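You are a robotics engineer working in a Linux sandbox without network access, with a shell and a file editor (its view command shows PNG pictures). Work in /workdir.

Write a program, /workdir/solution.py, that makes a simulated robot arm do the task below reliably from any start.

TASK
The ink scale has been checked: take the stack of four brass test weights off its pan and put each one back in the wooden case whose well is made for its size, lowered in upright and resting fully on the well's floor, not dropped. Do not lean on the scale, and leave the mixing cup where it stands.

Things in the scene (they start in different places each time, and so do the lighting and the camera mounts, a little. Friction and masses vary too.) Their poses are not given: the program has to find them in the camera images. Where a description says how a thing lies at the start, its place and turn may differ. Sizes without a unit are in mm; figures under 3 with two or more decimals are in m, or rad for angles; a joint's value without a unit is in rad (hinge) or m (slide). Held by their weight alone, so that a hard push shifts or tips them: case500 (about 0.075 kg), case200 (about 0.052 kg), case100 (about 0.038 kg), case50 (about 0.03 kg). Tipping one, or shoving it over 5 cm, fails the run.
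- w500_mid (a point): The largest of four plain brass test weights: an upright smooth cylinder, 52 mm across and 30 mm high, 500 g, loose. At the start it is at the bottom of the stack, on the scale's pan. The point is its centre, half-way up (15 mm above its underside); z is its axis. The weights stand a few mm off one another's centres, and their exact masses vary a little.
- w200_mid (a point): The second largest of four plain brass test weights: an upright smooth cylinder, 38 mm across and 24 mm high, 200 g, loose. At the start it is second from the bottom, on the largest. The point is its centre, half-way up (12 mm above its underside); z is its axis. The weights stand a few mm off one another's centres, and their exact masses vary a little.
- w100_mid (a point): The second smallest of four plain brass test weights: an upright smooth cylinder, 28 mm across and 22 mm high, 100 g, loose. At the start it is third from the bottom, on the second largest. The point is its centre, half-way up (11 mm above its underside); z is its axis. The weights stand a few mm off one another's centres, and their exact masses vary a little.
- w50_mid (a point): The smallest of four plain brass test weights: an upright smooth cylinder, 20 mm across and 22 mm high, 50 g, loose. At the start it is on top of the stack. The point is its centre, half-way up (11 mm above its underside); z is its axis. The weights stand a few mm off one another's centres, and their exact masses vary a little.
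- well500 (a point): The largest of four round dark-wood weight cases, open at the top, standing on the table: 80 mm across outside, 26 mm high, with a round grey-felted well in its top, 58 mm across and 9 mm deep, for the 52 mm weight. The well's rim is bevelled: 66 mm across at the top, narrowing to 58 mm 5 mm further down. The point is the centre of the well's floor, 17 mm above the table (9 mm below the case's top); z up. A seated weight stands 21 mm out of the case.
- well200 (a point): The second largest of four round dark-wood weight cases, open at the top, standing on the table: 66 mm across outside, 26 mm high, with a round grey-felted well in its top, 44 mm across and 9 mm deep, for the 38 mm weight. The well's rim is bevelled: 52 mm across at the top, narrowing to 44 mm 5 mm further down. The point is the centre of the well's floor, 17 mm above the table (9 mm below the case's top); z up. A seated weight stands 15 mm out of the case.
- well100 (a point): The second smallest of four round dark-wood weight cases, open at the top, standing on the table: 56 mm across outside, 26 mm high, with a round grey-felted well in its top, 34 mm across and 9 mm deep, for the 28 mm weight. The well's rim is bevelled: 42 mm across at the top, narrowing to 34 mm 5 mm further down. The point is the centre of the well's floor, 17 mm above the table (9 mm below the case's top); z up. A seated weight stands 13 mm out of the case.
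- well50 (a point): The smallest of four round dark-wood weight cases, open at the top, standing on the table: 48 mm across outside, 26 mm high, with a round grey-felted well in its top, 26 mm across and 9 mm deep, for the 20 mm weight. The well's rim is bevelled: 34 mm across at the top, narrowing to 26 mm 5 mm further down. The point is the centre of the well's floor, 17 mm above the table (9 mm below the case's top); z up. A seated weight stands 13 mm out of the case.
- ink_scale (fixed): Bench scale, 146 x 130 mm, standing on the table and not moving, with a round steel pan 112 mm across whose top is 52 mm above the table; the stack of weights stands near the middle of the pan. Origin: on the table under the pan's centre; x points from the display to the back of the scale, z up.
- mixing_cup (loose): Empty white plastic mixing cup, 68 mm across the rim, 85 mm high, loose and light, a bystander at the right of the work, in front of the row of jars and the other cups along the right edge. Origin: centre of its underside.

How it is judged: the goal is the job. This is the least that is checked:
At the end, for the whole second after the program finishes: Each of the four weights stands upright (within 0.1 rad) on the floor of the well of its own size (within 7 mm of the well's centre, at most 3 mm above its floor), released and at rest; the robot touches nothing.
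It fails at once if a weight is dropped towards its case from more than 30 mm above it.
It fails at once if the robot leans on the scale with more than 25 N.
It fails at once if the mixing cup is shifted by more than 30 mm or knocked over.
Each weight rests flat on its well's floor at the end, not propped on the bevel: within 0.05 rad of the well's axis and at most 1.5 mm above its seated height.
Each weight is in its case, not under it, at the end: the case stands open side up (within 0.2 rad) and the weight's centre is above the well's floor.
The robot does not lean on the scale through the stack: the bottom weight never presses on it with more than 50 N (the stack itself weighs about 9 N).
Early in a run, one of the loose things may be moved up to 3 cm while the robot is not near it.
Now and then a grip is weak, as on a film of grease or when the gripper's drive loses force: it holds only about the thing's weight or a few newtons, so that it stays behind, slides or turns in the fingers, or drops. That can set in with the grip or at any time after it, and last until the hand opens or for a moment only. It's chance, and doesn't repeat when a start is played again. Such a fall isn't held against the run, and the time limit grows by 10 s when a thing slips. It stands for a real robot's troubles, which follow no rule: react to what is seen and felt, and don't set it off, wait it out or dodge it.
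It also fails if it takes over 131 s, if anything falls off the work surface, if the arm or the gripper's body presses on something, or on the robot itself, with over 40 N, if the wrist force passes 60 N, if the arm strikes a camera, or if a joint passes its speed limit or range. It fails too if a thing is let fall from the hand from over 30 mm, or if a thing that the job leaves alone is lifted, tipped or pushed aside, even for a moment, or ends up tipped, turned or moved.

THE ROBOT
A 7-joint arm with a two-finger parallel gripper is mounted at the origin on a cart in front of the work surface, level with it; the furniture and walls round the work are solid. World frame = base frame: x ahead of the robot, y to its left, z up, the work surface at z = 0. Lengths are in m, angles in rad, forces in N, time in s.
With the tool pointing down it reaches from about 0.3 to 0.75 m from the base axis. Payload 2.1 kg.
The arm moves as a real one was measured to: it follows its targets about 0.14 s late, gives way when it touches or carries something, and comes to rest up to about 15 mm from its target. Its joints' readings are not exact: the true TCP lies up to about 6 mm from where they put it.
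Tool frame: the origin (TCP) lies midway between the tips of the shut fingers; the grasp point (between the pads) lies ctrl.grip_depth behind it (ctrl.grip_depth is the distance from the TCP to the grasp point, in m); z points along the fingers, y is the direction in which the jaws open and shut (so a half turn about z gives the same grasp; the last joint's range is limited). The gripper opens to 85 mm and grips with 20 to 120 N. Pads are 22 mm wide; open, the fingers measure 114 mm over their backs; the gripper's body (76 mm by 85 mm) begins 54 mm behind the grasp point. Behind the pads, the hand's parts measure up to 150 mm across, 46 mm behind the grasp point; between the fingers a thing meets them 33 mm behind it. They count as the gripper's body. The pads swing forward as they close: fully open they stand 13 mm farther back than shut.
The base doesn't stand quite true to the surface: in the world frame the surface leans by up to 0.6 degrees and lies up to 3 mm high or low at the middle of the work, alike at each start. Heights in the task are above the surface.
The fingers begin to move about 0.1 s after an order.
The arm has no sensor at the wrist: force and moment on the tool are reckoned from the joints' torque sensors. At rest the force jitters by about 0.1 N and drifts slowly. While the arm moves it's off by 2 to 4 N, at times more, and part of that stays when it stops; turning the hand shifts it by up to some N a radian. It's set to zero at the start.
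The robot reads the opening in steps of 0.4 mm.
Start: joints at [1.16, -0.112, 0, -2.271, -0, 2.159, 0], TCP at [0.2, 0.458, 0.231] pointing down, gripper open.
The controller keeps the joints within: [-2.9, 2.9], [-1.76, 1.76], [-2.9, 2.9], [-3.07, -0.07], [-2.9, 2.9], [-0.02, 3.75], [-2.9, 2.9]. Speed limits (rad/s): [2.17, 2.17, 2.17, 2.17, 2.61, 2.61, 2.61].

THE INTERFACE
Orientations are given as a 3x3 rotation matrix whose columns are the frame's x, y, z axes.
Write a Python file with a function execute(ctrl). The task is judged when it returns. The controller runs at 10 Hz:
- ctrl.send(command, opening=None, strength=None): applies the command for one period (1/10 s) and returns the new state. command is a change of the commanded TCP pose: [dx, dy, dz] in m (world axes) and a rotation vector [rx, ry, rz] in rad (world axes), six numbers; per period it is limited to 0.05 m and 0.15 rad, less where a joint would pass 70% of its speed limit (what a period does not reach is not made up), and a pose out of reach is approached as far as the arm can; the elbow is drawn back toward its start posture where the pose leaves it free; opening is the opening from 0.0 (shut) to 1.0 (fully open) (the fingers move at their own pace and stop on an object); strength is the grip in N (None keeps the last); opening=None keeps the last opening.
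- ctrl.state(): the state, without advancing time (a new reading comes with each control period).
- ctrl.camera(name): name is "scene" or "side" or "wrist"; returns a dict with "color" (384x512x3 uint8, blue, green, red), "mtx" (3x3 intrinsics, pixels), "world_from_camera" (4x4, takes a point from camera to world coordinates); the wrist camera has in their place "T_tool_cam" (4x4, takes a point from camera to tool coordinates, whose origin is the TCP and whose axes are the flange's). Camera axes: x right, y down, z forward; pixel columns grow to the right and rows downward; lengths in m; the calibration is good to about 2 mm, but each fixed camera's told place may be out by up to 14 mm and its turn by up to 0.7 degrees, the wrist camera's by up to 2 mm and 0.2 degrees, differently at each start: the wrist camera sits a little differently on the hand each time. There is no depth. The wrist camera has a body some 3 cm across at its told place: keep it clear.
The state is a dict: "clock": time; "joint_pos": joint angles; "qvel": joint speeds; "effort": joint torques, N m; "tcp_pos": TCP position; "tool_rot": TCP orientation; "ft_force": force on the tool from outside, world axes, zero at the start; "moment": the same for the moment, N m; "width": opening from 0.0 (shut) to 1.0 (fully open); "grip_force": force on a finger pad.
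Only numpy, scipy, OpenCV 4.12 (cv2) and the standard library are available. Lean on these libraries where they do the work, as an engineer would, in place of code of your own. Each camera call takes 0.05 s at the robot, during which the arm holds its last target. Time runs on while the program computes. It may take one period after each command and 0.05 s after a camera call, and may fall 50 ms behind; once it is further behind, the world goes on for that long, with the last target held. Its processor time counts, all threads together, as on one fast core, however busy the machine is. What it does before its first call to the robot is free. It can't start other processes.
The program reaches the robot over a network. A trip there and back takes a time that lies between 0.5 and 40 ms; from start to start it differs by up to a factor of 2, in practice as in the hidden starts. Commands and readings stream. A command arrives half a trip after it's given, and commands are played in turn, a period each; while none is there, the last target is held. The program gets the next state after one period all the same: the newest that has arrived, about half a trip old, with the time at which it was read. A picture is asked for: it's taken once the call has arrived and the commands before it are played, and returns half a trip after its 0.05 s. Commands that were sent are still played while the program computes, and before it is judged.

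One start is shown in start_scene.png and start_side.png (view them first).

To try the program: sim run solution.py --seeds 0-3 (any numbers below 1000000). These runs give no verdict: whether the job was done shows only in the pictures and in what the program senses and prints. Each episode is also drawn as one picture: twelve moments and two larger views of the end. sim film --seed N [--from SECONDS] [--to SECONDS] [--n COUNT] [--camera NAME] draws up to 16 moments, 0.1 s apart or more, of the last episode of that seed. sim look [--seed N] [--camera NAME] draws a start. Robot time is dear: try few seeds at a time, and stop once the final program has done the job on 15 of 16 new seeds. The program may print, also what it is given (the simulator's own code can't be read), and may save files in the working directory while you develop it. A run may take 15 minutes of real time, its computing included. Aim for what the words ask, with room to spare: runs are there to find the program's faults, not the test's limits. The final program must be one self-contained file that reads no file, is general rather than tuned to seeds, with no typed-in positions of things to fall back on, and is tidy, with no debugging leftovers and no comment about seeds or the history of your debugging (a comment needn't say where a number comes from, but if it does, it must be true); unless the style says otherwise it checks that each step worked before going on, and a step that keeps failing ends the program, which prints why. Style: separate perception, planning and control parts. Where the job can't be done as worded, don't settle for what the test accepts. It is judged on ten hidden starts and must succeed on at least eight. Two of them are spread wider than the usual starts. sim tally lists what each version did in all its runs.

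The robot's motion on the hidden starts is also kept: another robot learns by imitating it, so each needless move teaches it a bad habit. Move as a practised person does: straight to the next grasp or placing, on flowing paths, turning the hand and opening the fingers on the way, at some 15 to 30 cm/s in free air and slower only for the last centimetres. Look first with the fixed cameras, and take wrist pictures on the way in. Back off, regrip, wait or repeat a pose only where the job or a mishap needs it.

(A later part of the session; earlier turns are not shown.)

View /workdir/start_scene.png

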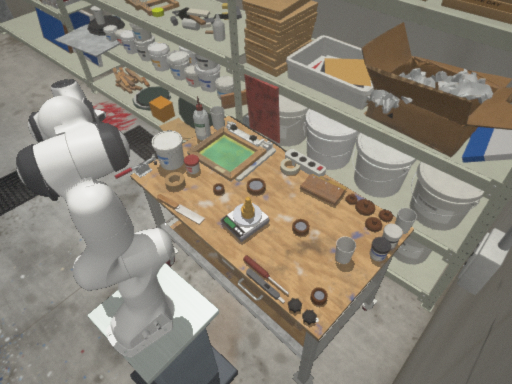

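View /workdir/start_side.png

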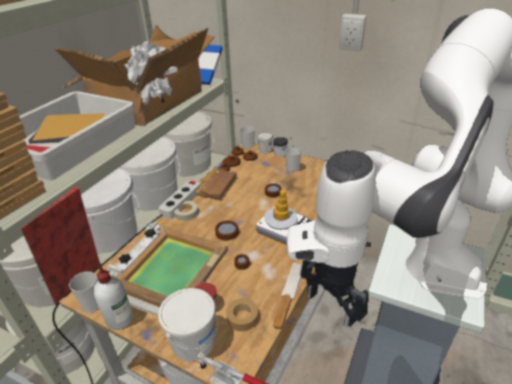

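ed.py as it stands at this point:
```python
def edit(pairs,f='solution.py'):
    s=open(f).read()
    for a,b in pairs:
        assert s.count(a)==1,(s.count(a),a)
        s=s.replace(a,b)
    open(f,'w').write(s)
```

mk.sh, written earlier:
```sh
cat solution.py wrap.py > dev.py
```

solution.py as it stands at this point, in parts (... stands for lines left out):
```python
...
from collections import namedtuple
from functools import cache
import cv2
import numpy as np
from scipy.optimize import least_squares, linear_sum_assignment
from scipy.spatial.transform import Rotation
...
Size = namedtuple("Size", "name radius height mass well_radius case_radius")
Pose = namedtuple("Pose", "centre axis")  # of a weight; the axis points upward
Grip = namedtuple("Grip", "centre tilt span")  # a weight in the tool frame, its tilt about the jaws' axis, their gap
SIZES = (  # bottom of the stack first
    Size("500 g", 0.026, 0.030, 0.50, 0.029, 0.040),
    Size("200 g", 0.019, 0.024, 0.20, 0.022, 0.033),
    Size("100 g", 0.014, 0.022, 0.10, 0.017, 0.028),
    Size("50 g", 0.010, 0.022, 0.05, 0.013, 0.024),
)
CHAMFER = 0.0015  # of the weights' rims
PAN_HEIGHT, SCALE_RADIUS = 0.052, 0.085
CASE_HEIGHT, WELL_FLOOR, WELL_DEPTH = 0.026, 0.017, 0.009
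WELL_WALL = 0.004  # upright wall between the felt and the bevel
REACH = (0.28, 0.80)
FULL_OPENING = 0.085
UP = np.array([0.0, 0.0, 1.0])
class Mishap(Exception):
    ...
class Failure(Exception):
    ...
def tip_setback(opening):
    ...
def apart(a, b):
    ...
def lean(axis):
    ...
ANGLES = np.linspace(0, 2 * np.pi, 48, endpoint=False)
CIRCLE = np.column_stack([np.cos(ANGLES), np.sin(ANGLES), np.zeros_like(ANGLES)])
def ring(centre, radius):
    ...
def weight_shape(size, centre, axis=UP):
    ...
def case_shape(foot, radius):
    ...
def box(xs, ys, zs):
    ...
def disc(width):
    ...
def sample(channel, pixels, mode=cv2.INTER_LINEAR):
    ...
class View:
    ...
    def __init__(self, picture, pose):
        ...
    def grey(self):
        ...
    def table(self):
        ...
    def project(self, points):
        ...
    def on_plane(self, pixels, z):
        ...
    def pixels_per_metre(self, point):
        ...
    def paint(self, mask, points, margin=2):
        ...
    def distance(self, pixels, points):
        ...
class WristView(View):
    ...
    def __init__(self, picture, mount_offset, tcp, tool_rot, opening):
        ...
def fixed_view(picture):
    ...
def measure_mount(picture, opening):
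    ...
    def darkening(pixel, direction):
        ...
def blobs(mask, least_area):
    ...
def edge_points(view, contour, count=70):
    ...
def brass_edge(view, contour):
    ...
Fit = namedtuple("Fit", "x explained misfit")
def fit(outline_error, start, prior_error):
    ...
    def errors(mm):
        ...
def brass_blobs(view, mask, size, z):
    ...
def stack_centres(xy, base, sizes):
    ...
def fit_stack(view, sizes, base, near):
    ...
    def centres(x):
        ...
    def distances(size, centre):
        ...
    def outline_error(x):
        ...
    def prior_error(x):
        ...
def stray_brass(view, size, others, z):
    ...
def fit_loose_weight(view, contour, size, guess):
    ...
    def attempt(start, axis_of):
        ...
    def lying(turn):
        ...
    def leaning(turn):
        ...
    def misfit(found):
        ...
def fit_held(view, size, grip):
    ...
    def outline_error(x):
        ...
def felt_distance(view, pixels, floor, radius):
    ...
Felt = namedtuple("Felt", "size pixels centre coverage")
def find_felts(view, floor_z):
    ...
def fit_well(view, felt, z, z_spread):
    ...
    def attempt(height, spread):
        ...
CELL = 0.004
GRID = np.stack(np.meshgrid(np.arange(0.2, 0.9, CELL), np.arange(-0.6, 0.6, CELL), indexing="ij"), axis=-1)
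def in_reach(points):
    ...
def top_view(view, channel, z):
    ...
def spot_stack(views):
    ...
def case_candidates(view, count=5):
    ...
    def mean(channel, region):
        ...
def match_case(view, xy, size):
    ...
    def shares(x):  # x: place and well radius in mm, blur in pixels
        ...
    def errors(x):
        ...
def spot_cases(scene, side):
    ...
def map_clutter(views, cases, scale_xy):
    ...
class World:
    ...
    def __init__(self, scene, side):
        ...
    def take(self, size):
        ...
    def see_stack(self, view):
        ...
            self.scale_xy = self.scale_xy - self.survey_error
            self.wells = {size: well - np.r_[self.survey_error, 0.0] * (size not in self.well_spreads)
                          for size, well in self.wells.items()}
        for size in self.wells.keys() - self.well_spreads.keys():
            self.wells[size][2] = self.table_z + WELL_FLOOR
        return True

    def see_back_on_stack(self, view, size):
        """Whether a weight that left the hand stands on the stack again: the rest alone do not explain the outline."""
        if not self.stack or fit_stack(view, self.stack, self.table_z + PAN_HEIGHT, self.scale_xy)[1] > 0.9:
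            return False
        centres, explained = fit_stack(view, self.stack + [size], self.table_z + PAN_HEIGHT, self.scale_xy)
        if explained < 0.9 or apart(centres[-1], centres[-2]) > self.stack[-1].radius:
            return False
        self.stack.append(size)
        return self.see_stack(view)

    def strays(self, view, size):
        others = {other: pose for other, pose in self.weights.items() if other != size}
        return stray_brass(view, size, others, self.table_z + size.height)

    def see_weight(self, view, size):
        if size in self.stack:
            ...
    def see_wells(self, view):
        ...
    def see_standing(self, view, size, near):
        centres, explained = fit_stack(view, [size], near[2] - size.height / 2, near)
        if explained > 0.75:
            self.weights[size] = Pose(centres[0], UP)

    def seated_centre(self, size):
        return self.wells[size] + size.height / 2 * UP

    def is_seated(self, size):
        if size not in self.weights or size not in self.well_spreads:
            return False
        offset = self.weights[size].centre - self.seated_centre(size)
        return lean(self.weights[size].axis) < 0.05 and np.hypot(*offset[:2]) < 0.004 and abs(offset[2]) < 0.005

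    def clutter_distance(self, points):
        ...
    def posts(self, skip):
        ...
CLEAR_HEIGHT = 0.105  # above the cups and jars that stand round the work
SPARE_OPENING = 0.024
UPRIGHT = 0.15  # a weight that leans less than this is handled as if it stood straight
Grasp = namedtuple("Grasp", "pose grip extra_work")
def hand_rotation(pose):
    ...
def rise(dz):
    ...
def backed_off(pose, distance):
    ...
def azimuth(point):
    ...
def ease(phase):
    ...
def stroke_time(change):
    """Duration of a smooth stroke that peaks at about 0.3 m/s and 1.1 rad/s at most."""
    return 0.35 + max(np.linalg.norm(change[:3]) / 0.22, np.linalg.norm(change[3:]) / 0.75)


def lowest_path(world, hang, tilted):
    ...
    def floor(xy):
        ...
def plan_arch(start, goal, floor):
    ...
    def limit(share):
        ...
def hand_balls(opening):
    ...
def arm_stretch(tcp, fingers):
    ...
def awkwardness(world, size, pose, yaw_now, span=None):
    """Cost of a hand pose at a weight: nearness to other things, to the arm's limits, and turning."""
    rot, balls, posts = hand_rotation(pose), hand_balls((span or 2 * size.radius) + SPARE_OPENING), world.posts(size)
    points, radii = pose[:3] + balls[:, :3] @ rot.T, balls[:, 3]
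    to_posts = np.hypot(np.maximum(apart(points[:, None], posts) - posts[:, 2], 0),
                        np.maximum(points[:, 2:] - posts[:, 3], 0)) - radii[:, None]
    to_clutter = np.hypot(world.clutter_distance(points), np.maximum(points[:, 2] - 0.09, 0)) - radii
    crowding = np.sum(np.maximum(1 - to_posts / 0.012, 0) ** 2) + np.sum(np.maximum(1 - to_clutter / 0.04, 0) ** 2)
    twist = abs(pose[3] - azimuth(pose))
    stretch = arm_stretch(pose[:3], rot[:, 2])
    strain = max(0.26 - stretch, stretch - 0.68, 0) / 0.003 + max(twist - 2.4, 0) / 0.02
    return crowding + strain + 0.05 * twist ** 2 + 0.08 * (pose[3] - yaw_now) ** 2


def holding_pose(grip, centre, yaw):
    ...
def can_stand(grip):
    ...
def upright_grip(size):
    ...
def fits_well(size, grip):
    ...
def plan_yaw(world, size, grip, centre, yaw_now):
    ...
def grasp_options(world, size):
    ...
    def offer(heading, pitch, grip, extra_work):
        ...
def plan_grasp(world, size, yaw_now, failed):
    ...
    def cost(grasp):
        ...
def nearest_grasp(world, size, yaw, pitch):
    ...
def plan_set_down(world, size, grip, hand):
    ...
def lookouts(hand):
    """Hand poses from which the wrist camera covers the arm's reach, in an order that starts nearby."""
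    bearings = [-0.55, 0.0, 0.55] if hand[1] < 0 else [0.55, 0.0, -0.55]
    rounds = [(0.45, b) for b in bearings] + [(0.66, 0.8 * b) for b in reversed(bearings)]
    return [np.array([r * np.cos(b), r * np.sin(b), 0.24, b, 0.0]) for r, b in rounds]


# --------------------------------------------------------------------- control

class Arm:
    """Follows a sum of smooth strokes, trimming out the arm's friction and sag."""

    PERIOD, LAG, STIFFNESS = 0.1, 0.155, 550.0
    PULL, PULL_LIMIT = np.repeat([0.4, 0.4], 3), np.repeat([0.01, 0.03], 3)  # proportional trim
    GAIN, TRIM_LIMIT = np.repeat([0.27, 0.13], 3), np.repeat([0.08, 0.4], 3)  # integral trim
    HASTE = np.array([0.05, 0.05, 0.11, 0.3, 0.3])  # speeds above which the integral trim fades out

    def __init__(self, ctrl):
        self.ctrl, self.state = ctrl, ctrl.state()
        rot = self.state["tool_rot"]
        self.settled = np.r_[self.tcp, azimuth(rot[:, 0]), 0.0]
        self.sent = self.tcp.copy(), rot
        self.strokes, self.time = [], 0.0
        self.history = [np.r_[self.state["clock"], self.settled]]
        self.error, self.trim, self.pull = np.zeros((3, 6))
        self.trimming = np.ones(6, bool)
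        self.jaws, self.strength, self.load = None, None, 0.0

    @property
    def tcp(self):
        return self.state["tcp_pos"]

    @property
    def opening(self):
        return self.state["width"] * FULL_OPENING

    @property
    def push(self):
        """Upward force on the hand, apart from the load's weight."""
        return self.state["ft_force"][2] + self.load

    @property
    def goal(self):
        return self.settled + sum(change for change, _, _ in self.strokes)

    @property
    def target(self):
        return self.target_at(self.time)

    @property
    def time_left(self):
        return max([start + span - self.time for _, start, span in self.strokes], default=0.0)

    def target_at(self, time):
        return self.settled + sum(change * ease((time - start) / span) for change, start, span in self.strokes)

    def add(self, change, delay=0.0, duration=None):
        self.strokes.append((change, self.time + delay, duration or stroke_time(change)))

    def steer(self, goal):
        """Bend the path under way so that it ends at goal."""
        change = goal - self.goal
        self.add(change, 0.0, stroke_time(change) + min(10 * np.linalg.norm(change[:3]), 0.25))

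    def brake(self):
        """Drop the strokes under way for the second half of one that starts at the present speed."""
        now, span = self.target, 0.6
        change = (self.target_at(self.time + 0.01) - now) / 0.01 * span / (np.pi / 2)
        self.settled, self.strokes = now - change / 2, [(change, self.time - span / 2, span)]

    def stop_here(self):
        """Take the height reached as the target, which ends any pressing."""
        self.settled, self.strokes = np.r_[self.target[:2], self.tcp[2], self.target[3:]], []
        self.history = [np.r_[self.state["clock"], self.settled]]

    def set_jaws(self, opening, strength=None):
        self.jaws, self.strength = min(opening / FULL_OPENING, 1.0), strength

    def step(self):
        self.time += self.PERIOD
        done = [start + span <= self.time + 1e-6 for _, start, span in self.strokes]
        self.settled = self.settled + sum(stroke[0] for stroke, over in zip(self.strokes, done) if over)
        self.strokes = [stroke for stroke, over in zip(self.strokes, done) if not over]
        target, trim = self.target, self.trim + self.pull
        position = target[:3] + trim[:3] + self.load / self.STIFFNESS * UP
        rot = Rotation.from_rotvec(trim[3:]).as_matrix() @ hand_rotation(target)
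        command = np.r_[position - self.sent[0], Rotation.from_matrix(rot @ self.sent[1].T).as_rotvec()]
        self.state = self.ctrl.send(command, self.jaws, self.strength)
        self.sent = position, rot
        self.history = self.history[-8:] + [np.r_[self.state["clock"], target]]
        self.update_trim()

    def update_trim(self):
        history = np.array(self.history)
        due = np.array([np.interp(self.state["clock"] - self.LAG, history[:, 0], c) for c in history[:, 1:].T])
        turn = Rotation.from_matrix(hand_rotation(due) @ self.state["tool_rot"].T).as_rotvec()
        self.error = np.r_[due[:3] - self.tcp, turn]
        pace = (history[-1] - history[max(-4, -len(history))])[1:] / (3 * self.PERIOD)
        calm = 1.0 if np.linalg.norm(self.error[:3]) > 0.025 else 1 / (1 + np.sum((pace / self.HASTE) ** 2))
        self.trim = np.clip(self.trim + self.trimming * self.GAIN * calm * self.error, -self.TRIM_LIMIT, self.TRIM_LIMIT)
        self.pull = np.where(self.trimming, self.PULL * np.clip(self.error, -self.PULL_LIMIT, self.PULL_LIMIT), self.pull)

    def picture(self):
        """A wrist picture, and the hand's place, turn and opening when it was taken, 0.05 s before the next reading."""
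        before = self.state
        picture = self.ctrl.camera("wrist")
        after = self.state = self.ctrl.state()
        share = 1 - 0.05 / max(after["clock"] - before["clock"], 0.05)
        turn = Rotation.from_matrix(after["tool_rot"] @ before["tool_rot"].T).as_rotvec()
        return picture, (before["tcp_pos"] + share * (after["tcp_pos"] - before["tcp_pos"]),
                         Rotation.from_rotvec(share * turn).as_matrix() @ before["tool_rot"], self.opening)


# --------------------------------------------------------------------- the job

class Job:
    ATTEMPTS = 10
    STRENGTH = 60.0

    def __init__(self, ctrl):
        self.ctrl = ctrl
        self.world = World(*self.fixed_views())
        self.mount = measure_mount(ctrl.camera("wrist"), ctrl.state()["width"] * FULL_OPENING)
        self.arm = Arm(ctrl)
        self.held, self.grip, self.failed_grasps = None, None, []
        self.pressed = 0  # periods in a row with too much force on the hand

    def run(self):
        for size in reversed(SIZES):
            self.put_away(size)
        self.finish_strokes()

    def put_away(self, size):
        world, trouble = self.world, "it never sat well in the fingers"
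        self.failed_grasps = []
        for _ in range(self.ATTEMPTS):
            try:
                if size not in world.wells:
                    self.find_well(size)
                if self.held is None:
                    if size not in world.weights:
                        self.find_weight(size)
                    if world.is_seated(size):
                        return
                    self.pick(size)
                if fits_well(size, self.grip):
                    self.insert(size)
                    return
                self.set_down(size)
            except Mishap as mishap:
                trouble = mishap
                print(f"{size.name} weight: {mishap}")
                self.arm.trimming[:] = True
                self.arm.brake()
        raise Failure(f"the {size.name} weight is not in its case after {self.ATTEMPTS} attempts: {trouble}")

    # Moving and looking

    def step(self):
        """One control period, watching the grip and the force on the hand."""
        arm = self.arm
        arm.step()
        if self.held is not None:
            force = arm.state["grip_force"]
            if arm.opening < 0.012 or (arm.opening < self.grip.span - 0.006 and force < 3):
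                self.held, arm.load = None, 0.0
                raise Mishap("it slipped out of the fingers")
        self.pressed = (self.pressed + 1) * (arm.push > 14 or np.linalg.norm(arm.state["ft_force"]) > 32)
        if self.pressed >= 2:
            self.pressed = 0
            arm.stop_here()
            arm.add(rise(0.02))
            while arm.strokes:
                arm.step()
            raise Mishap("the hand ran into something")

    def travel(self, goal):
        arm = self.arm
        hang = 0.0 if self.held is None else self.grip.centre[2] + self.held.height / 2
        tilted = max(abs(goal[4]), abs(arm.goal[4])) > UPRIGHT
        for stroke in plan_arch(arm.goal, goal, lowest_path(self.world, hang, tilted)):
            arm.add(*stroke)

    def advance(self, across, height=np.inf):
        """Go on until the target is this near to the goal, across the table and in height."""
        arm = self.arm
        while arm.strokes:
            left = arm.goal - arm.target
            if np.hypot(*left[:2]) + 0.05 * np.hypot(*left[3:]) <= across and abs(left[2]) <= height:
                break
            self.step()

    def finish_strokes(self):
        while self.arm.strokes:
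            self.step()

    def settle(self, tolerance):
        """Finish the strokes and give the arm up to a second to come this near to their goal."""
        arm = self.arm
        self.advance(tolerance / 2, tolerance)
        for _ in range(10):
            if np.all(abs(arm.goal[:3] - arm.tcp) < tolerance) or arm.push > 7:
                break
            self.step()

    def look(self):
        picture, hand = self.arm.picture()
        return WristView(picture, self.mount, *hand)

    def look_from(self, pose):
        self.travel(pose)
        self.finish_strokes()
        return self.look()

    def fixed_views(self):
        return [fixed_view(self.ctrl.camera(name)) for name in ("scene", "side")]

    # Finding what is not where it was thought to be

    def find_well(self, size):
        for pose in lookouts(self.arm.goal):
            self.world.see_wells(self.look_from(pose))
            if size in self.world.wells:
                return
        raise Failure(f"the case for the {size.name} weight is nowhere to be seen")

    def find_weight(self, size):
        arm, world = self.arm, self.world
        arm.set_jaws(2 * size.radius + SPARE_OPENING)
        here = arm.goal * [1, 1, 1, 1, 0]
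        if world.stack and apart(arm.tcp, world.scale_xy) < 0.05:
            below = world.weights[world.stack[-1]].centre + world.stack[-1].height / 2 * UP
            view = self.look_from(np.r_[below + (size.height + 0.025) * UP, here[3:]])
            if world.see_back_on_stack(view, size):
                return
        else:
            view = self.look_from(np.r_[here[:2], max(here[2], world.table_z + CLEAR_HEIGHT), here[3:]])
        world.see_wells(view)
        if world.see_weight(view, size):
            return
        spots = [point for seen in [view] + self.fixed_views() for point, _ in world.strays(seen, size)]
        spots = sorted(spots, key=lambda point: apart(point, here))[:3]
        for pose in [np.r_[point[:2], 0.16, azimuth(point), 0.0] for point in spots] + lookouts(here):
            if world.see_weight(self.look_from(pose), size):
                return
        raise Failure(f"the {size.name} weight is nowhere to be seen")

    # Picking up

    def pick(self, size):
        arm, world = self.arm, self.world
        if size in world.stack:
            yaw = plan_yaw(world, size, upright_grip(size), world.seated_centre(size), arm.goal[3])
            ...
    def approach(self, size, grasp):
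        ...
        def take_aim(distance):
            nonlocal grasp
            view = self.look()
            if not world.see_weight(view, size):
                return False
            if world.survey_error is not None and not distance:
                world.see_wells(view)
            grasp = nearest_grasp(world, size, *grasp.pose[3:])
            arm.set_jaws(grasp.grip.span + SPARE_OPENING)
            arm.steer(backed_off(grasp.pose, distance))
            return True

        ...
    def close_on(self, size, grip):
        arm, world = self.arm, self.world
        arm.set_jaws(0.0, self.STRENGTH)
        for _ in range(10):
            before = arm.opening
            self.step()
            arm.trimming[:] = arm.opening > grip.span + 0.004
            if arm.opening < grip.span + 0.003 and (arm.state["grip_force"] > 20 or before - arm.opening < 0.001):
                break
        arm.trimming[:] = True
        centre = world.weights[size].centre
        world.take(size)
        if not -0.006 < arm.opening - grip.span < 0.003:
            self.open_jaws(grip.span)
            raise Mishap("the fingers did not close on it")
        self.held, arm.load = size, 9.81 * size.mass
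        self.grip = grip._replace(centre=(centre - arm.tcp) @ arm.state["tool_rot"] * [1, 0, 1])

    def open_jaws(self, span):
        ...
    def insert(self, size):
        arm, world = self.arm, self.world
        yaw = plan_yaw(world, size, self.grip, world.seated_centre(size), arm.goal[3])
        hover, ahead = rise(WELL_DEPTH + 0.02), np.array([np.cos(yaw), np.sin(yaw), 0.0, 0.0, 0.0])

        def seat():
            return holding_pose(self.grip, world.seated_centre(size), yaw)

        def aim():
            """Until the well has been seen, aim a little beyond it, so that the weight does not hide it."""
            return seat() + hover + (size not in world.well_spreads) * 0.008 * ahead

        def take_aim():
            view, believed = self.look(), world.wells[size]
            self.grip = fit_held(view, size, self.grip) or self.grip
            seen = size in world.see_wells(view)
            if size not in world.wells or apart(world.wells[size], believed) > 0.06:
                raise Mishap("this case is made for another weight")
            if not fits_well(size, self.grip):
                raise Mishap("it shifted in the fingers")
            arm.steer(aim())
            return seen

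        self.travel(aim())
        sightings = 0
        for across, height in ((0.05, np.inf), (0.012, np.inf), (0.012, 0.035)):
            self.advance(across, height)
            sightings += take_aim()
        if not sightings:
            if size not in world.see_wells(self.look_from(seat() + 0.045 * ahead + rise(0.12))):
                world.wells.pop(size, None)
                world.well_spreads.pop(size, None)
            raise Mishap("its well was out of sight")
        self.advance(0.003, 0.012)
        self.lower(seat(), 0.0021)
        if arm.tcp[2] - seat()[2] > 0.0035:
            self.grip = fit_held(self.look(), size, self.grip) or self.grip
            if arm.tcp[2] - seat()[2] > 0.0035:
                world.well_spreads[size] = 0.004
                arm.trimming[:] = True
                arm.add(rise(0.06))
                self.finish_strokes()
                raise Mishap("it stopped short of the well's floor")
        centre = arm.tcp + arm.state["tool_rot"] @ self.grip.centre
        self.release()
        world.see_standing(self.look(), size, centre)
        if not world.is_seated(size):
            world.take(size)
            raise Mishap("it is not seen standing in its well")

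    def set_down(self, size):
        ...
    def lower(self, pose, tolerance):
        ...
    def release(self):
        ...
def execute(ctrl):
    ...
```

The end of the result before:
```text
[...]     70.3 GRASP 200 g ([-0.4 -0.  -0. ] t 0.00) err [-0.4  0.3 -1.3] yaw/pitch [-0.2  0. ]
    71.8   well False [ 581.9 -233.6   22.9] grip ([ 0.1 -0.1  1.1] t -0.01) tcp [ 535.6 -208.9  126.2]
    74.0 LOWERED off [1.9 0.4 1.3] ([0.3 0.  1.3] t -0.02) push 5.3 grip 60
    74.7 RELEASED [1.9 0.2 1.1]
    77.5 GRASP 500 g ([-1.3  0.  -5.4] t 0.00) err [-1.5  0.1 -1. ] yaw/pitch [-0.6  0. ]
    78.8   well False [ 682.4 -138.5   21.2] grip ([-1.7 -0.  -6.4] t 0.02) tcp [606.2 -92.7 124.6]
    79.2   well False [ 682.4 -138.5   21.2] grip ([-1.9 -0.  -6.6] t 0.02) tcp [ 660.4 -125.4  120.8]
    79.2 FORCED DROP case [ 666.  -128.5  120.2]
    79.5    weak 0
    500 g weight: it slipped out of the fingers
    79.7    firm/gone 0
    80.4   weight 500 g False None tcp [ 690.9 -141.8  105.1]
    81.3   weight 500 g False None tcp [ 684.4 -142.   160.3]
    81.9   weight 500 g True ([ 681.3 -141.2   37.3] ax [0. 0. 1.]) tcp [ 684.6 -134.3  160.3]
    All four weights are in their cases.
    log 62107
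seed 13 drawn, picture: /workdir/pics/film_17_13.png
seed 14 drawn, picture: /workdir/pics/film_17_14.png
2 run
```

```bash
cd /workdir; cat > js.py <<'E'
import pickle,numpy as np,sys
np.set_printoptions(precision=2,suppress=True,linewidth=200)
for key in sys.argv[1:]:
    log,pics=pickle.load(open('data/r%s.pkl'%key,'rb'))
    q=np.array([s['joint_pos'] for s in log]);print(key,q.min(0),q.max(0))
    for s in log:
        r=abs(s['qvel'])/np.array([2.17]*4+[2.61]*3)
        if r.max()>.6 or np.linalg.norm(s['cmd'][3:])>.145 or np.linalg.norm(s['cmd'][:3])>.045: print('%.1f'%s['clock'],r,s['joint_pos'],s['cmd'])
E
python3 js.py 64761 62107; sim film --seed 14 --from 49 --to 70 --n 16 --camera scene
```

View /workdir/pics/film_17_14.png

```text
64761 [-0.45 -0.25 -0.37 -2.76 -0.6   1.15 -2.16] [ 1.16  1.21  0.76 -0.75  0.51  3.67  2.14]
20.8 [0.17 0.03 0.12 0.07 0.25 0.06 0.6 ] [-0.09  0.3   0.16 -2.05  0.18  2.51 -0.8 ] [ 0.   -0.    0.    0.02 -0.03  0.09]
20.9 [0.19 0.01 0.12 0.03 0.27 0.   0.62] [-0.13  0.29  0.18 -2.06  0.25  2.52 -0.96] [ 0.   -0.    0.    0.03 -0.02  0.09]
21.0 [0.19 0.   0.12 0.02 0.26 0.   0.62] [-0.17  0.29  0.21 -2.06  0.32  2.52 -1.12] [ 0.   -0.   -0.    0.03 -0.02  0.09]
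47.0 [0.7  0.21 0.61 0.05 0.05 0.24 0.  ] [ 0.07  0.15  0.36 -2.58 -0.04  3.29 -0.04] [ 0.   -0.01  0.   -0.03  0.05  0.  ]
47.1 [0.73 0.08 0.65 0.   0.   0.24 0.04] [-0.09  0.12  0.5  -2.59 -0.05  3.22 -0.04] [ 0.   -0.02 -0.   -0.03  0.06  0.01]
47.2 [0.68 0.03 0.58 0.04 0.07 0.34 0.18] [-0.24  0.11  0.63 -2.58 -0.04  3.15 -0.06] [ 0.   -0.02  0.   -0.04  0.07  0.01]
52.1 [0.1  0.41 0.   0.62 0.13 0.42 0.08] [ 0.09  0.81 -0.15 -1.22 -0.21  1.48 -0.5 ] [-0.   -0.   -0.    0.03 -0.08 -0.03]
52.2 [0.09 0.4  0.   0.62 0.12 0.44 0.07] [ 0.07  0.73 -0.15 -1.35 -0.18  1.59 -0.48] [-0.   -0.   -0.    0.03 -0.08 -0.03]
52.3 [0.08 0.39 0.   0.61 0.12 0.45 0.06] [ 0.05  0.64 -0.15 -1.48 -0.15  1.71 -0.46] [-0.   -0.    0.    0.03 -0.08 -0.03]
62107 [-0.61 -0.31 -0.4  -2.56 -0.98  1.02 -2.47] [ 1.16  1.19  0.26 -0.76  0.7   2.91  2.43]
17.7 [0.08 0.04 0.01 0.03 0.33 0.04 0.6 ] [-0.14  0.04 -0.17 -2.33 -0.32  2.41  1.47] [-0.    0.    0.    0.05  0.    0.08]
17.8 [0.07 0.03 0.02 0.   0.35 0.   0.63] [-0.15  0.03 -0.18 -2.34 -0.23  2.41  1.31] [-0.    0.    0.    0.06  0.01  0.08]
17.9 [0.07 0.01 0.02 0.   0.33 0.03 0.63] [-0.17  0.02 -0.18 -2.34 -0.14  2.41  1.14] [-0.    0.   -0.    0.06  0.02  0.08]
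22.8 [0.01 0.48 0.02 0.6  0.06 0.35 0.03] [-0.17  0.95 -0.09 -0.98 -0.15  1.16 -0.29] [-0.01  0.    0.   -0.   -0.07 -0.02]
22.9 [0.03 0.5  0.01 0.69 0.07 0.4  0.06] [-0.18  0.85 -0.1  -1.12 -0.14  1.26 -0.28] [-0.01  0.    0.   -0.   -0.08 -0.03]
23.0 [0.04 0.49 0.01 0.73 0.07 0.43 0.06] [-0.18  0.74 -0.1  -1.28 -0.12  1.37 -0.26] [-0.01  0.   -0.   -0.   -0.09 -0.02]
23.1 [0.04 0.48 0.01 0.75 0.06 0.47 0.06] [-0.19  0.63 -0.1  -1.44 -0.1   1.49 -0.25] [-0.01  0.   -0.   -0.01 -0.09 -0.02]
23.2 [0.04 0.47 0.01 0.74 0.05 0.51 0.04] [-0.2   0.53 -0.1  -1.6  -0.09  1.62 -0.23] [-0.01 -0.   -0.   -0.01 -0.1  -0.02]
23.3 [0.04 0.46 0.01 0.69 0.05 0.51 0.03] [-0.21  0.43 -0.1  -1.75 -0.07  1.75 -0.22] [-0.01 -0.    0.   -0.01 -0.09 -0.02]
23.4 [0.04 0.44 0.01 0.62 0.04 0.47 0.02] [-0.22  0.33 -0.11 -1.9  -0.06  1.88 -0.22] [-0.   -0.    0.   -0.01 -0.08 -0.02]
48.2 [0.14 0.09 0.07 0.21 0.33 0.21 0.69] [-0.16  0.15 -0.11 -2.38  0.15  2.81 -0.16] [-0.    0.01  0.   -0.01 -0.02 -0.1 ]
48.3 [0.16 0.08 0.12 0.16 0.41 0.15 0.71] [-0.13  0.14 -0.13 -2.42  0.05  2.86  0.03] [-0.    0.01  0.   -0.01 -0.02 -0.1 ]
48.4 [0.16 0.06 0.14 0.12 0.46 0.09 0.71] [-0.1   0.12 -0.16 -2.45 -0.06  2.89  0.21] [-0.    0.01  0.   -0.01 -0.02 -0.1 ]
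48.5 [0.14 0.04 0.14 0.07 0.48 0.04 0.71] [-0.06  0.11 -0.19 -2.47 -0.19  2.91  0.4 ] [-0.    0.01 -0.   -0.01 -0.02 -0.1 ]
48.6 [0.14 0.03 0.13 0.03 0.49 0.   0.7 ] [-0.03  0.1  -0.22 -2.48 -0.31  2.91  0.58] [-0.    0.01 -0.   -0.01 -0.02 -0.09]
48.7 [0.13 0.02 0.1  0.02 0.47 0.   0.7 ] [-0.    0.1  -0.25 -2.49 -0.44  2.91  0.77] [-0.    0.01 -0.   -0.02 -0.01 -0.09]
48.8 [0.12 0.02 0.07 0.   0.44 0.06 0.7 ] [ 0.02  0.09 -0.26 -2.49 -0.56  2.91  0.95] [-0.    0.01 -0.   -0.02 -0.01 -0.08]
48.9 [0.11 0.03 0.02 0.   0.37 0.13 0.67] [ 0.05  0.09 -0.27 -2.49 -0.66  2.88  1.13] [-0.    0.01  0.   -0.02 -0.01 -0.08]
51.1 [0.17 0.   0.05 0.01 0.6  0.04 0.59] [ 0.05  0.11 -0.16 -2.39 -0.36  2.6   1.48] [ 0.    0.   -0.    0.07  0.01  0.  ]
67.2 [0.   0.48 0.   0.67 0.   0.4  0.05] [-0.19  0.92 -0.1  -1.11 -0.1   1.28 -0.29] [-0.01  0.    0.   -0.01 -0.08 -0.01]
67.3 [0.01 0.5  0.   0.72 0.   0.43 0.06] [-0.19  0.82 -0.1  -1.26 -0.1   1.39 -0.27] [-0.01  0.    0.   -0.01 -0.09 -0.01]
67.4 [0.   0.5  0.   0.74 0.   0.47 0.06] [-0.18  0.71 -0.1  -1.42 -0.1   1.51 -0.26] [-0.01  0.   -0.   -0.01 -0.1  -0.01]
67.5 [0.   0.49 0.   0.74 0.   0.51 0.05] [-0.18  0.6  -0.1  -1.58 -0.1   1.64 -0.24] [-0.01  0.   -0.   -0.01 -0.09 -0.01]
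67.6 [0.   0.46 0.01 0.69 0.   0.51 0.05] [-0.18  0.5  -0.11 -1.74 -0.1   1.77 -0.23] [-0.    0.   -0.   -0.01 -0.09 -0.  ]
67.7 [0.   0.41 0.02 0.63 0.   0.48 0.04] [-0.18  0.4  -0.11 -1.88 -0.1   1.9  -0.22] [-0.   -0.    0.   -0.01 -0.08 -0.01]
picture: /workdir/pics/part_1_14.png
```

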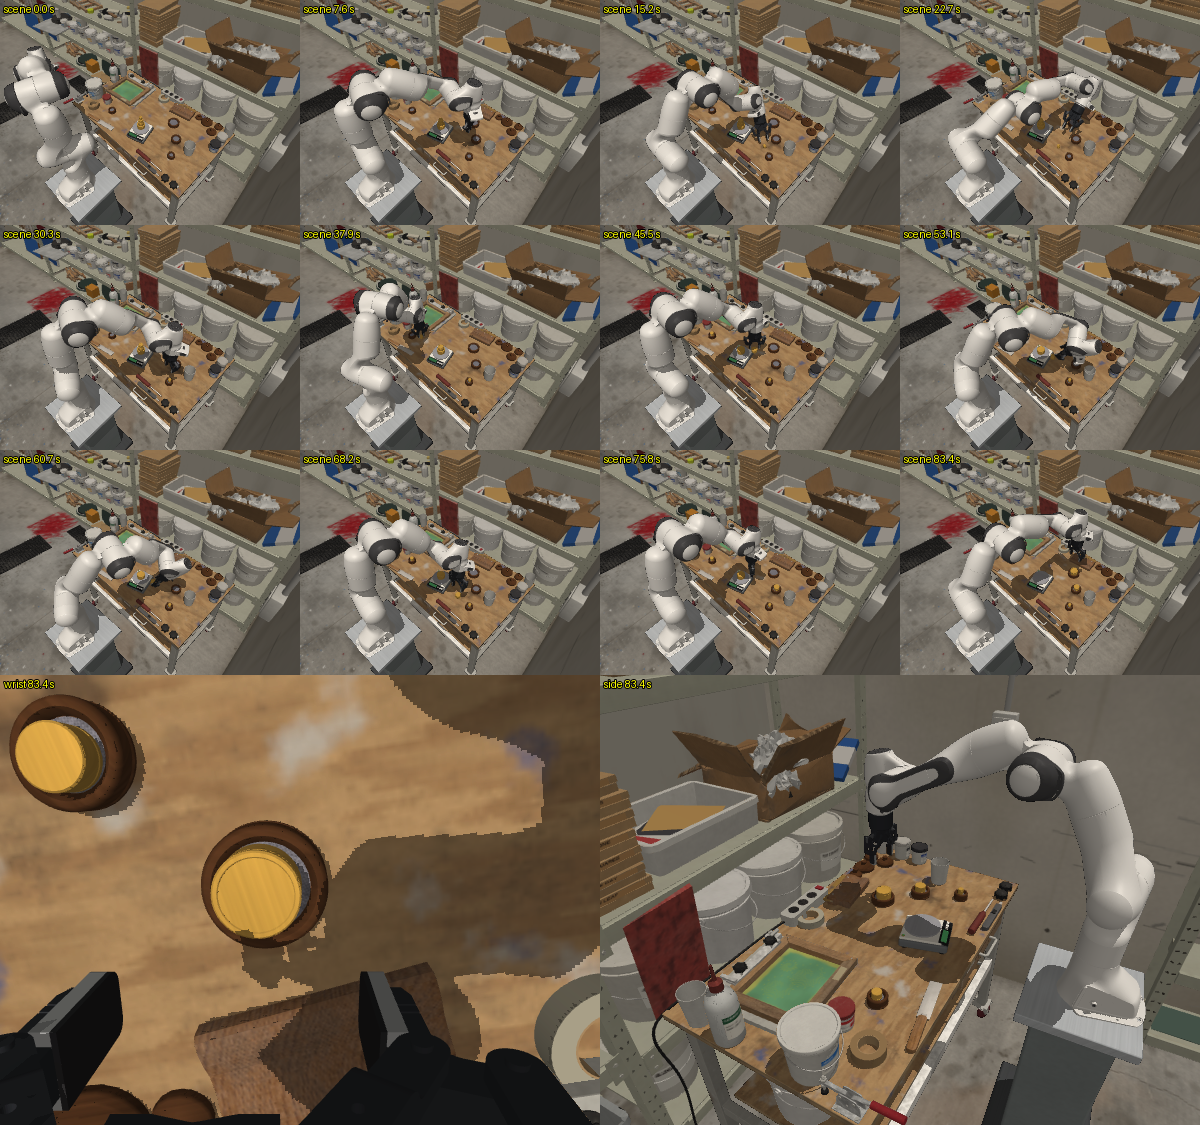

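```bash
cd /workdir; python3 - <<'E'
from ed import edit
s=open('solution.py').read()
def between(a,b,new):
    global s
    i=s.index(a);j=s.index(b,i);s=s[:i]+new+s[j:]
between("    def find_weight(self, size):","    # Picking up",'''    def find_weight(self, size):
        """Look where the weight was lost, then where any camera shows stray brass, then everywhere."""
        arm, world = self.arm, self.world
        arm.set_jaws(2 * size.radius + SPARE_OPENING)
        here = np.r_[arm.goal[:2], max(arm.goal[2], world.table_z + CLEAR_HEIGHT), arm.goal[3], 0.0]
        over_stack = [np.r_[world.stack_top() + (size.height + 0.025) * UP, here[3:]]] if world.stack else []
        view = self.look_from(over_stack[0] if over_stack and apart(arm.tcp, world.scale_xy) < 0.06 else here)
        if world.see_lost_weight(view, size):
            return
        spots = [point for seen in [view] + self.fixed_views() for point, _ in world.strays(seen, size)]
        spots = sorted(spots, key=lambda point: apart(point, here))[:3]
        over_spots = [np.r_[point[:2], 0.16, azimuth(point), 0.0] for point in spots]
        for pose in over_spots + over_stack + lookouts(here):
            if world.see_lost_weight(self.look_from(pose), size):
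                return
        raise Failure(f"the {size.name} weight is nowhere to be seen")

''')
between("    def see_back_on_stack(","    def strays(",'''    def stack_top(self):
        return self.weights[self.stack[-1]].centre + self.stack[-1].height / 2 * UP

    def see_back_on_stack(self, view, size):
        """Whether a weight that left the hand stands on the stack again: the rest alone do not explain the outline."""
        if not self.stack or apart(view.tcp, self.scale_xy) > 0.03:
            return False
        _, without = fit_stack(view, self.stack, self.table_z + PAN_HEIGHT, self.scale_xy)
        centres, explained = fit_stack(view, self.stack + [size], self.table_z + PAN_HEIGHT, self.scale_xy)
        if explained < max(0.8, without + 0.1) or apart(centres[-1], centres[-2]) > self.stack[-1].radius:
            return False
        self.stack.append(size)
        self.weights.update({each: Pose(centre, UP) for each, centre in zip(self.stack, centres)})
        return True

    def see_lost_weight(self, view, size):
        self.see_wells(view)
        return self.see_back_on_stack(view, size) or self.see_weight(view, size)

''')
open('solution.py','w').write(s)
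edit([
('''peaks at about 0.3 m/s and 1.1 rad/s at most."""
    return 0.35 + max(np.linalg.norm(change[:3]) / 0.22, np.linalg.norm(change[3:]) / 0.75)''',
'''peaks at about 0.3 m/s at most; tilting is slowest, as it swings the whole arm."""
    return 0.35 + max(np.linalg.norm(change[:3]) / 0.22, np.hypot(change[3] / 0.62, change[4] / 0.38))'''),
("strain = max(0.26 - stretch, stretch - 0.68, 0) / 0.003 + max(twist - 2.4, 0) / 0.02","strain = 20 * (stretch - 0.5) ** 2 + max(0.3 - stretch, stretch - 0.67, 0) / 0.005 + max(twist - 2.4, 0) / 0.02"),
("    def is_seated(self, size):","    def is_seated(self, size, tolerance):"),
("np.hypot(*offset[:2]) < 0.004 and abs(offset[2]) < 0.005","max(np.hypot(*offset[:2]), abs(offset[2])) < tolerance"),
("if world.is_seated(size):\n                        return","if world.is_seated(size, 0.002):\n                        return"),
("if not world.is_seated(size):","if not world.is_seated(size, 0.0045):"),
("        calm = 1.0 if np.linalg.norm(self.error[:3]) > 0.025 else","        astray = np.linalg.norm(self.error[:3]) > 0.025 or np.linalg.norm(self.error[3:]) > 0.1\n        calm = 1.0 if astray else"),
("""        for _ in range(10):
            if np.all(abs(arm.goal[:3] - arm.tcp) < tolerance) or arm.push > 7:
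""","""        for _ in range(10):
            near = np.all(abs(arm.goal[:3] - arm.tcp) < tolerance) and np.linalg.norm(arm.error[3:]) < 0.05
            if near or arm.push > 7:
"""),
("            if world.survey_error is not None and not distance:\n                world.see_wells(view)\n","            if not distance:\n                world.see_wells(view)\n"),
])
open('drop.py','a').write('''
_w = World.__init__
def winit(s, a, b):
    _w(s, a, b)
    if SAB == 1: s.wells[SIZES[3]], s.wells[SIZES[2]] = s.wells[SIZES[2]], s.wells[SIZES[3]]; del s.wells[SIZES[1]]
World.__init__ = winit
SAB = 1
''')
E
echo '[{"50 g":"early","100 g":"early","200 g":"early","500 g":"edge"}]' > plans.txt; sh mk.sh; sim run devdrop.py --seeds 15-16
```

```text
seed 15: ran (17.61 s, 0.42 s of it while the program computed)
  peaks (forces smoothed over 0.04 s; joint_speed as a share of its limit): {'wrist_N': 1.32, 'joint_speed': 0.43}
  printed:
    0.4 mount [ 0.  -2.2  1.2] stack [477.5  47. ] 500 g [ 489.2 -167.9] 50 g [621.6  -3.5] 100 g [ 552.  -239.6]
    0.4 PLAN {'50 g': 'early', '100 g': 'early', '200 g': 'early', '500 g': 'edge'}
    2.5   weight 50 g False ([477.5  47.  139. ] ax [0. 0. 1.]) tcp [416.  125.3 190. ]
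    2.8   weight 50 g False ([477.5  47.  139. ] ax [0. 0. 1.]) tcp [451.4  75.4 182.1]
    3.4   weight 50 g False ([477.5  47.  139. ] ax [0. 0. 1.]) tcp [473.6  44.3 177.4]
    50 g weight: it is not where it was seen before
    3.9   back on stack False
    3.9   weight 50 g False None tcp [475.8  46.8 175.9]
    5.4   back on stack False
    5.4   weight 50 g False None tcp [541.8  77.1 158.5]
    6.7   back on stack False
    6.7   weight 50 g False None tcp [482.9  51.7 173.6]
    8.2   back on stack False
    8.2   weight 50 g False None tcp [386.6 230.7 238.4]
    9.8   back on stack False
    9.8   weight 50 g False None tcp [441.    7.5 243.7]
    11.3   back on stack False
    11.3   weight 50 g False None tcp [ 382.5 -227.2  241.8]
    12.8   back on stack False
    12.8   weight 50 g False None tcp [ 591.4 -282.4  237.5]
    14.6   back on stack False
    14.6   weight 50 g False None tcp [655.2  -2.1 242.4]
    16.3   back on stack False
    16.3   weight 50 g False None tcp [594.  276.6 242.1]
    Stopped: the 50 g weight is nowhere to be seen
    log 86683
seed 16: ran (66.81 s, 0.81 s of it while the program computed)
  peaks (forces smoothed over 0.04 s; joint_speed as a share of its limit): {'wrist_N': 11.18, 'joint_speed': 0.43}
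  printed:
    0.5 mount [-1.2 -0.8  1.1] stack [466.5  49.5] 50 g [ 520.5 -256.1] 100 g [ 546.6 -126.2] 500 g [475.4 248.3]
    0.5 PLAN {'50 g': 'early', '100 g': 'early', '200 g': 'early', '500 g': 'edge'}
    4.3 GRASP 50 g ([-0.9 -0.   1.6] t 0.00) err [-1.  -0.  -0.5] yaw/pitch [0.5 0. ]
    4.9 FORCED DROP early [469.5  21.  152.3]
    5.2    weak 0
    50 g weight: it slipped out of the fingers
    5.5    firm/gone 0
    5.9   back on stack False
    5.9   weight 50 g True ([ 491.3 -100.    18.3] ax [-0.06  1.    0.  ]) tcp [ 504.1 -175.7  159.4]
    5.9   plan [ 491.5 -103.    18.4 1630.5 -620. ] ([2.4 0.  1.9] t 0.95) 0.02
    9.4   weight 50 g True ([ 489.4 -103.1   15.8] ax [-0.02  1.    0.  ]) tcp [ 489.  -122.4   46.6]
    11.2 GRASP 50 g ([ 1.8 -0.   2.8] t 0.95) err [-1.2 -0.  -1.1] yaw/pitch [ 1.6 -0.6]
    16.9 LOWERED off [ 0.5 -0.9  6.3] ([ 1.8 -0.   2.8] t 0.95) push 9.1 grip 65
    17.5   weight 50 g True ([ 505.  -186.5   18.8] ax [0. 0. 1.]) tcp [ 518.2 -174.8   33.8]
    17.5   plan [ 505.  -186.5   19.9  446.2    0. ] ([0.  0.  1.1] t 0.00) 0.02
    21.1   weight 50 g True ([ 504.1 -190.2   17.1] ax [0. 0. 1.]) tcp [ 502.  -184.6   56.6]
    22.7 GRASP 50 g ([-0.8  0.   2.6] t 0.00) err [-0.7 -0.5 -1.5] yaw/pitch [0.4 0. ]
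    25.6 LOWERED off [ 0.2 -0.2  0.7] ([-1.2  0.1  3.2] t -0.03) push 3.4 grip 59
    26.3 RELEASED [ 0.4 -0.3  1.1]
    28.9 GRASP 100 g ([0.6 0.  0.5] t 0.00) err [ 0.5 -0.5  0.1] yaw/pitch [-0.1  0. ]
    29.5 FORCED DROP early [471.   19.1 131.2]
    29.8    weak 0
    100 g weight: it slipped out of the fingers
    30.1    firm/gone 0
    30.4   back on stack False
    30.4   weight 100 g True ([ 520.1 -215.5   20.6] ax [0. 0. 1.]) tcp [ 500.  -182.8  136.9]
    30.4   plan [  520.1  -215.5    21.3 -1392.9     0. ] ([0.  0.  0.7] t 0.00) 0.028
    33.0   weight 100 g True ([ 519.7 -216.9   18.5] ax [0. 0. 1.]) tcp [ 516.1 -215.4   57.3]
    34.3 GRASP 100 g ([0.2 0.  1.4] t 0.00) err [-0.1 -0.3 -0.8] yaw/pitch [-1.4  0. ]
    35.0   well False [ 517.4 -264.3   24.1] grip ([-0.  -0.2  2.4] t 0.01) tcp [ 527.8 -219.5   95.2]
    37.4 LOWERED off [ 0.9 -0.2  0.7] ([ 0.  -0.1  2.2] t 0.03) push 5.5 grip 59
    38.1 RELEASED [ 1.6 -1.2 -0.6]
    43.0 GRASP 200 g ([-0.3  0.  -0.6] t 0.00) err [-0.4 -0.4 -0.7] yaw/pitch [-0.1  0. ]
    43.6 FORCED DROP early [481.5  28.8 119.1]
    43.9    weak 0
    200 g weight: it slipped out of the fingers
    44.2    firm/gone 0
    44.5   back on stack False
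    44.5   weight 200 g True ([631.2 -26.4  18.1] ax [0. 0. 1.]) tcp [628.  -58.1 121.3]
    44.5   plan [  631.2   -26.4    16.8 -1041.8     0. ] ([-0.  -0.  -1.3] t 0.00) 0.038
    46.8   weight 200 g True ([631.  -26.3  17.6] ax [0. 0. 1.]) tcp [628.2 -29.8  55.3]
    48.0 GRASP 200 g ([ 0.1 -0.  -0.6] t 0.00) err [ 0.4  0.1 -0.7] yaw/pitch [-1.  0.]
    48.9   well False [644.5 -77.2  22.6] grip ([-0.2 -0.1 -0.1] t -0.01) tcp [638.1 -33.2 114.8]
    51.3 LOWERED off [0.7 0.2 0.2] ([-0.  -0.1  0.1] t -0.00) push 4.5 grip 61
    52.0 RELEASED [ 1.2 -0.2 -0.2]
    54.9 GRASP 500 g ([ 0.2  0.  -5.5] t 0.00) err [ 0.1 -0.3 -1. ] yaw/pitch [-0.3  0. ]
    55.8 FORCED DROP edge [466.9  88.4 127.1]
    56.1    weak 0
    500 g weight: it slipped out of the fingers
    56.4    firm/gone 0
    56.8   back on stack False
    56.8   weight 500 g True ([466.3 156.2  18.4] ax [0. 0. 1.]) tcp [473.4 272.4 120.9]
    56.8   plan [ 466.3  156.2   11.9 1323.2    0. ] ([-0.  -0.  -6.5] t 0.00) 0.052
    59.9   weight 500 g True ([464.6 155.7  18.6] ax [0. 0. 1.]) tcp [461.6 154.3  53.2]
    61.2 GRASP 500 g ([ 0.4  0.  -5. ] t 0.00) err [ 0.3  0.4 -1.4] yaw/pitch [1.3 0. ]
    62.4   well False [475.3 272.4  19.7] grip ([ 0.4 -0.1 -5.1] t -0.00) tcp [465.  201.5 128.5]
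    64.6 LOWERED off [0.8 0.6 0.6] ([ 0.4  0.1 -5. ] t -0.00) push 5.5 grip 65
    65.2 RELEASED [0.9 0.8 0.8]
    All four weights are in their cases.
    log 66389
seed 15 drawn, picture: /workdir/pics/film_19_15.png
seed 16 drawn, picture: /workdir/pics/film_19_16.png
2 run
```

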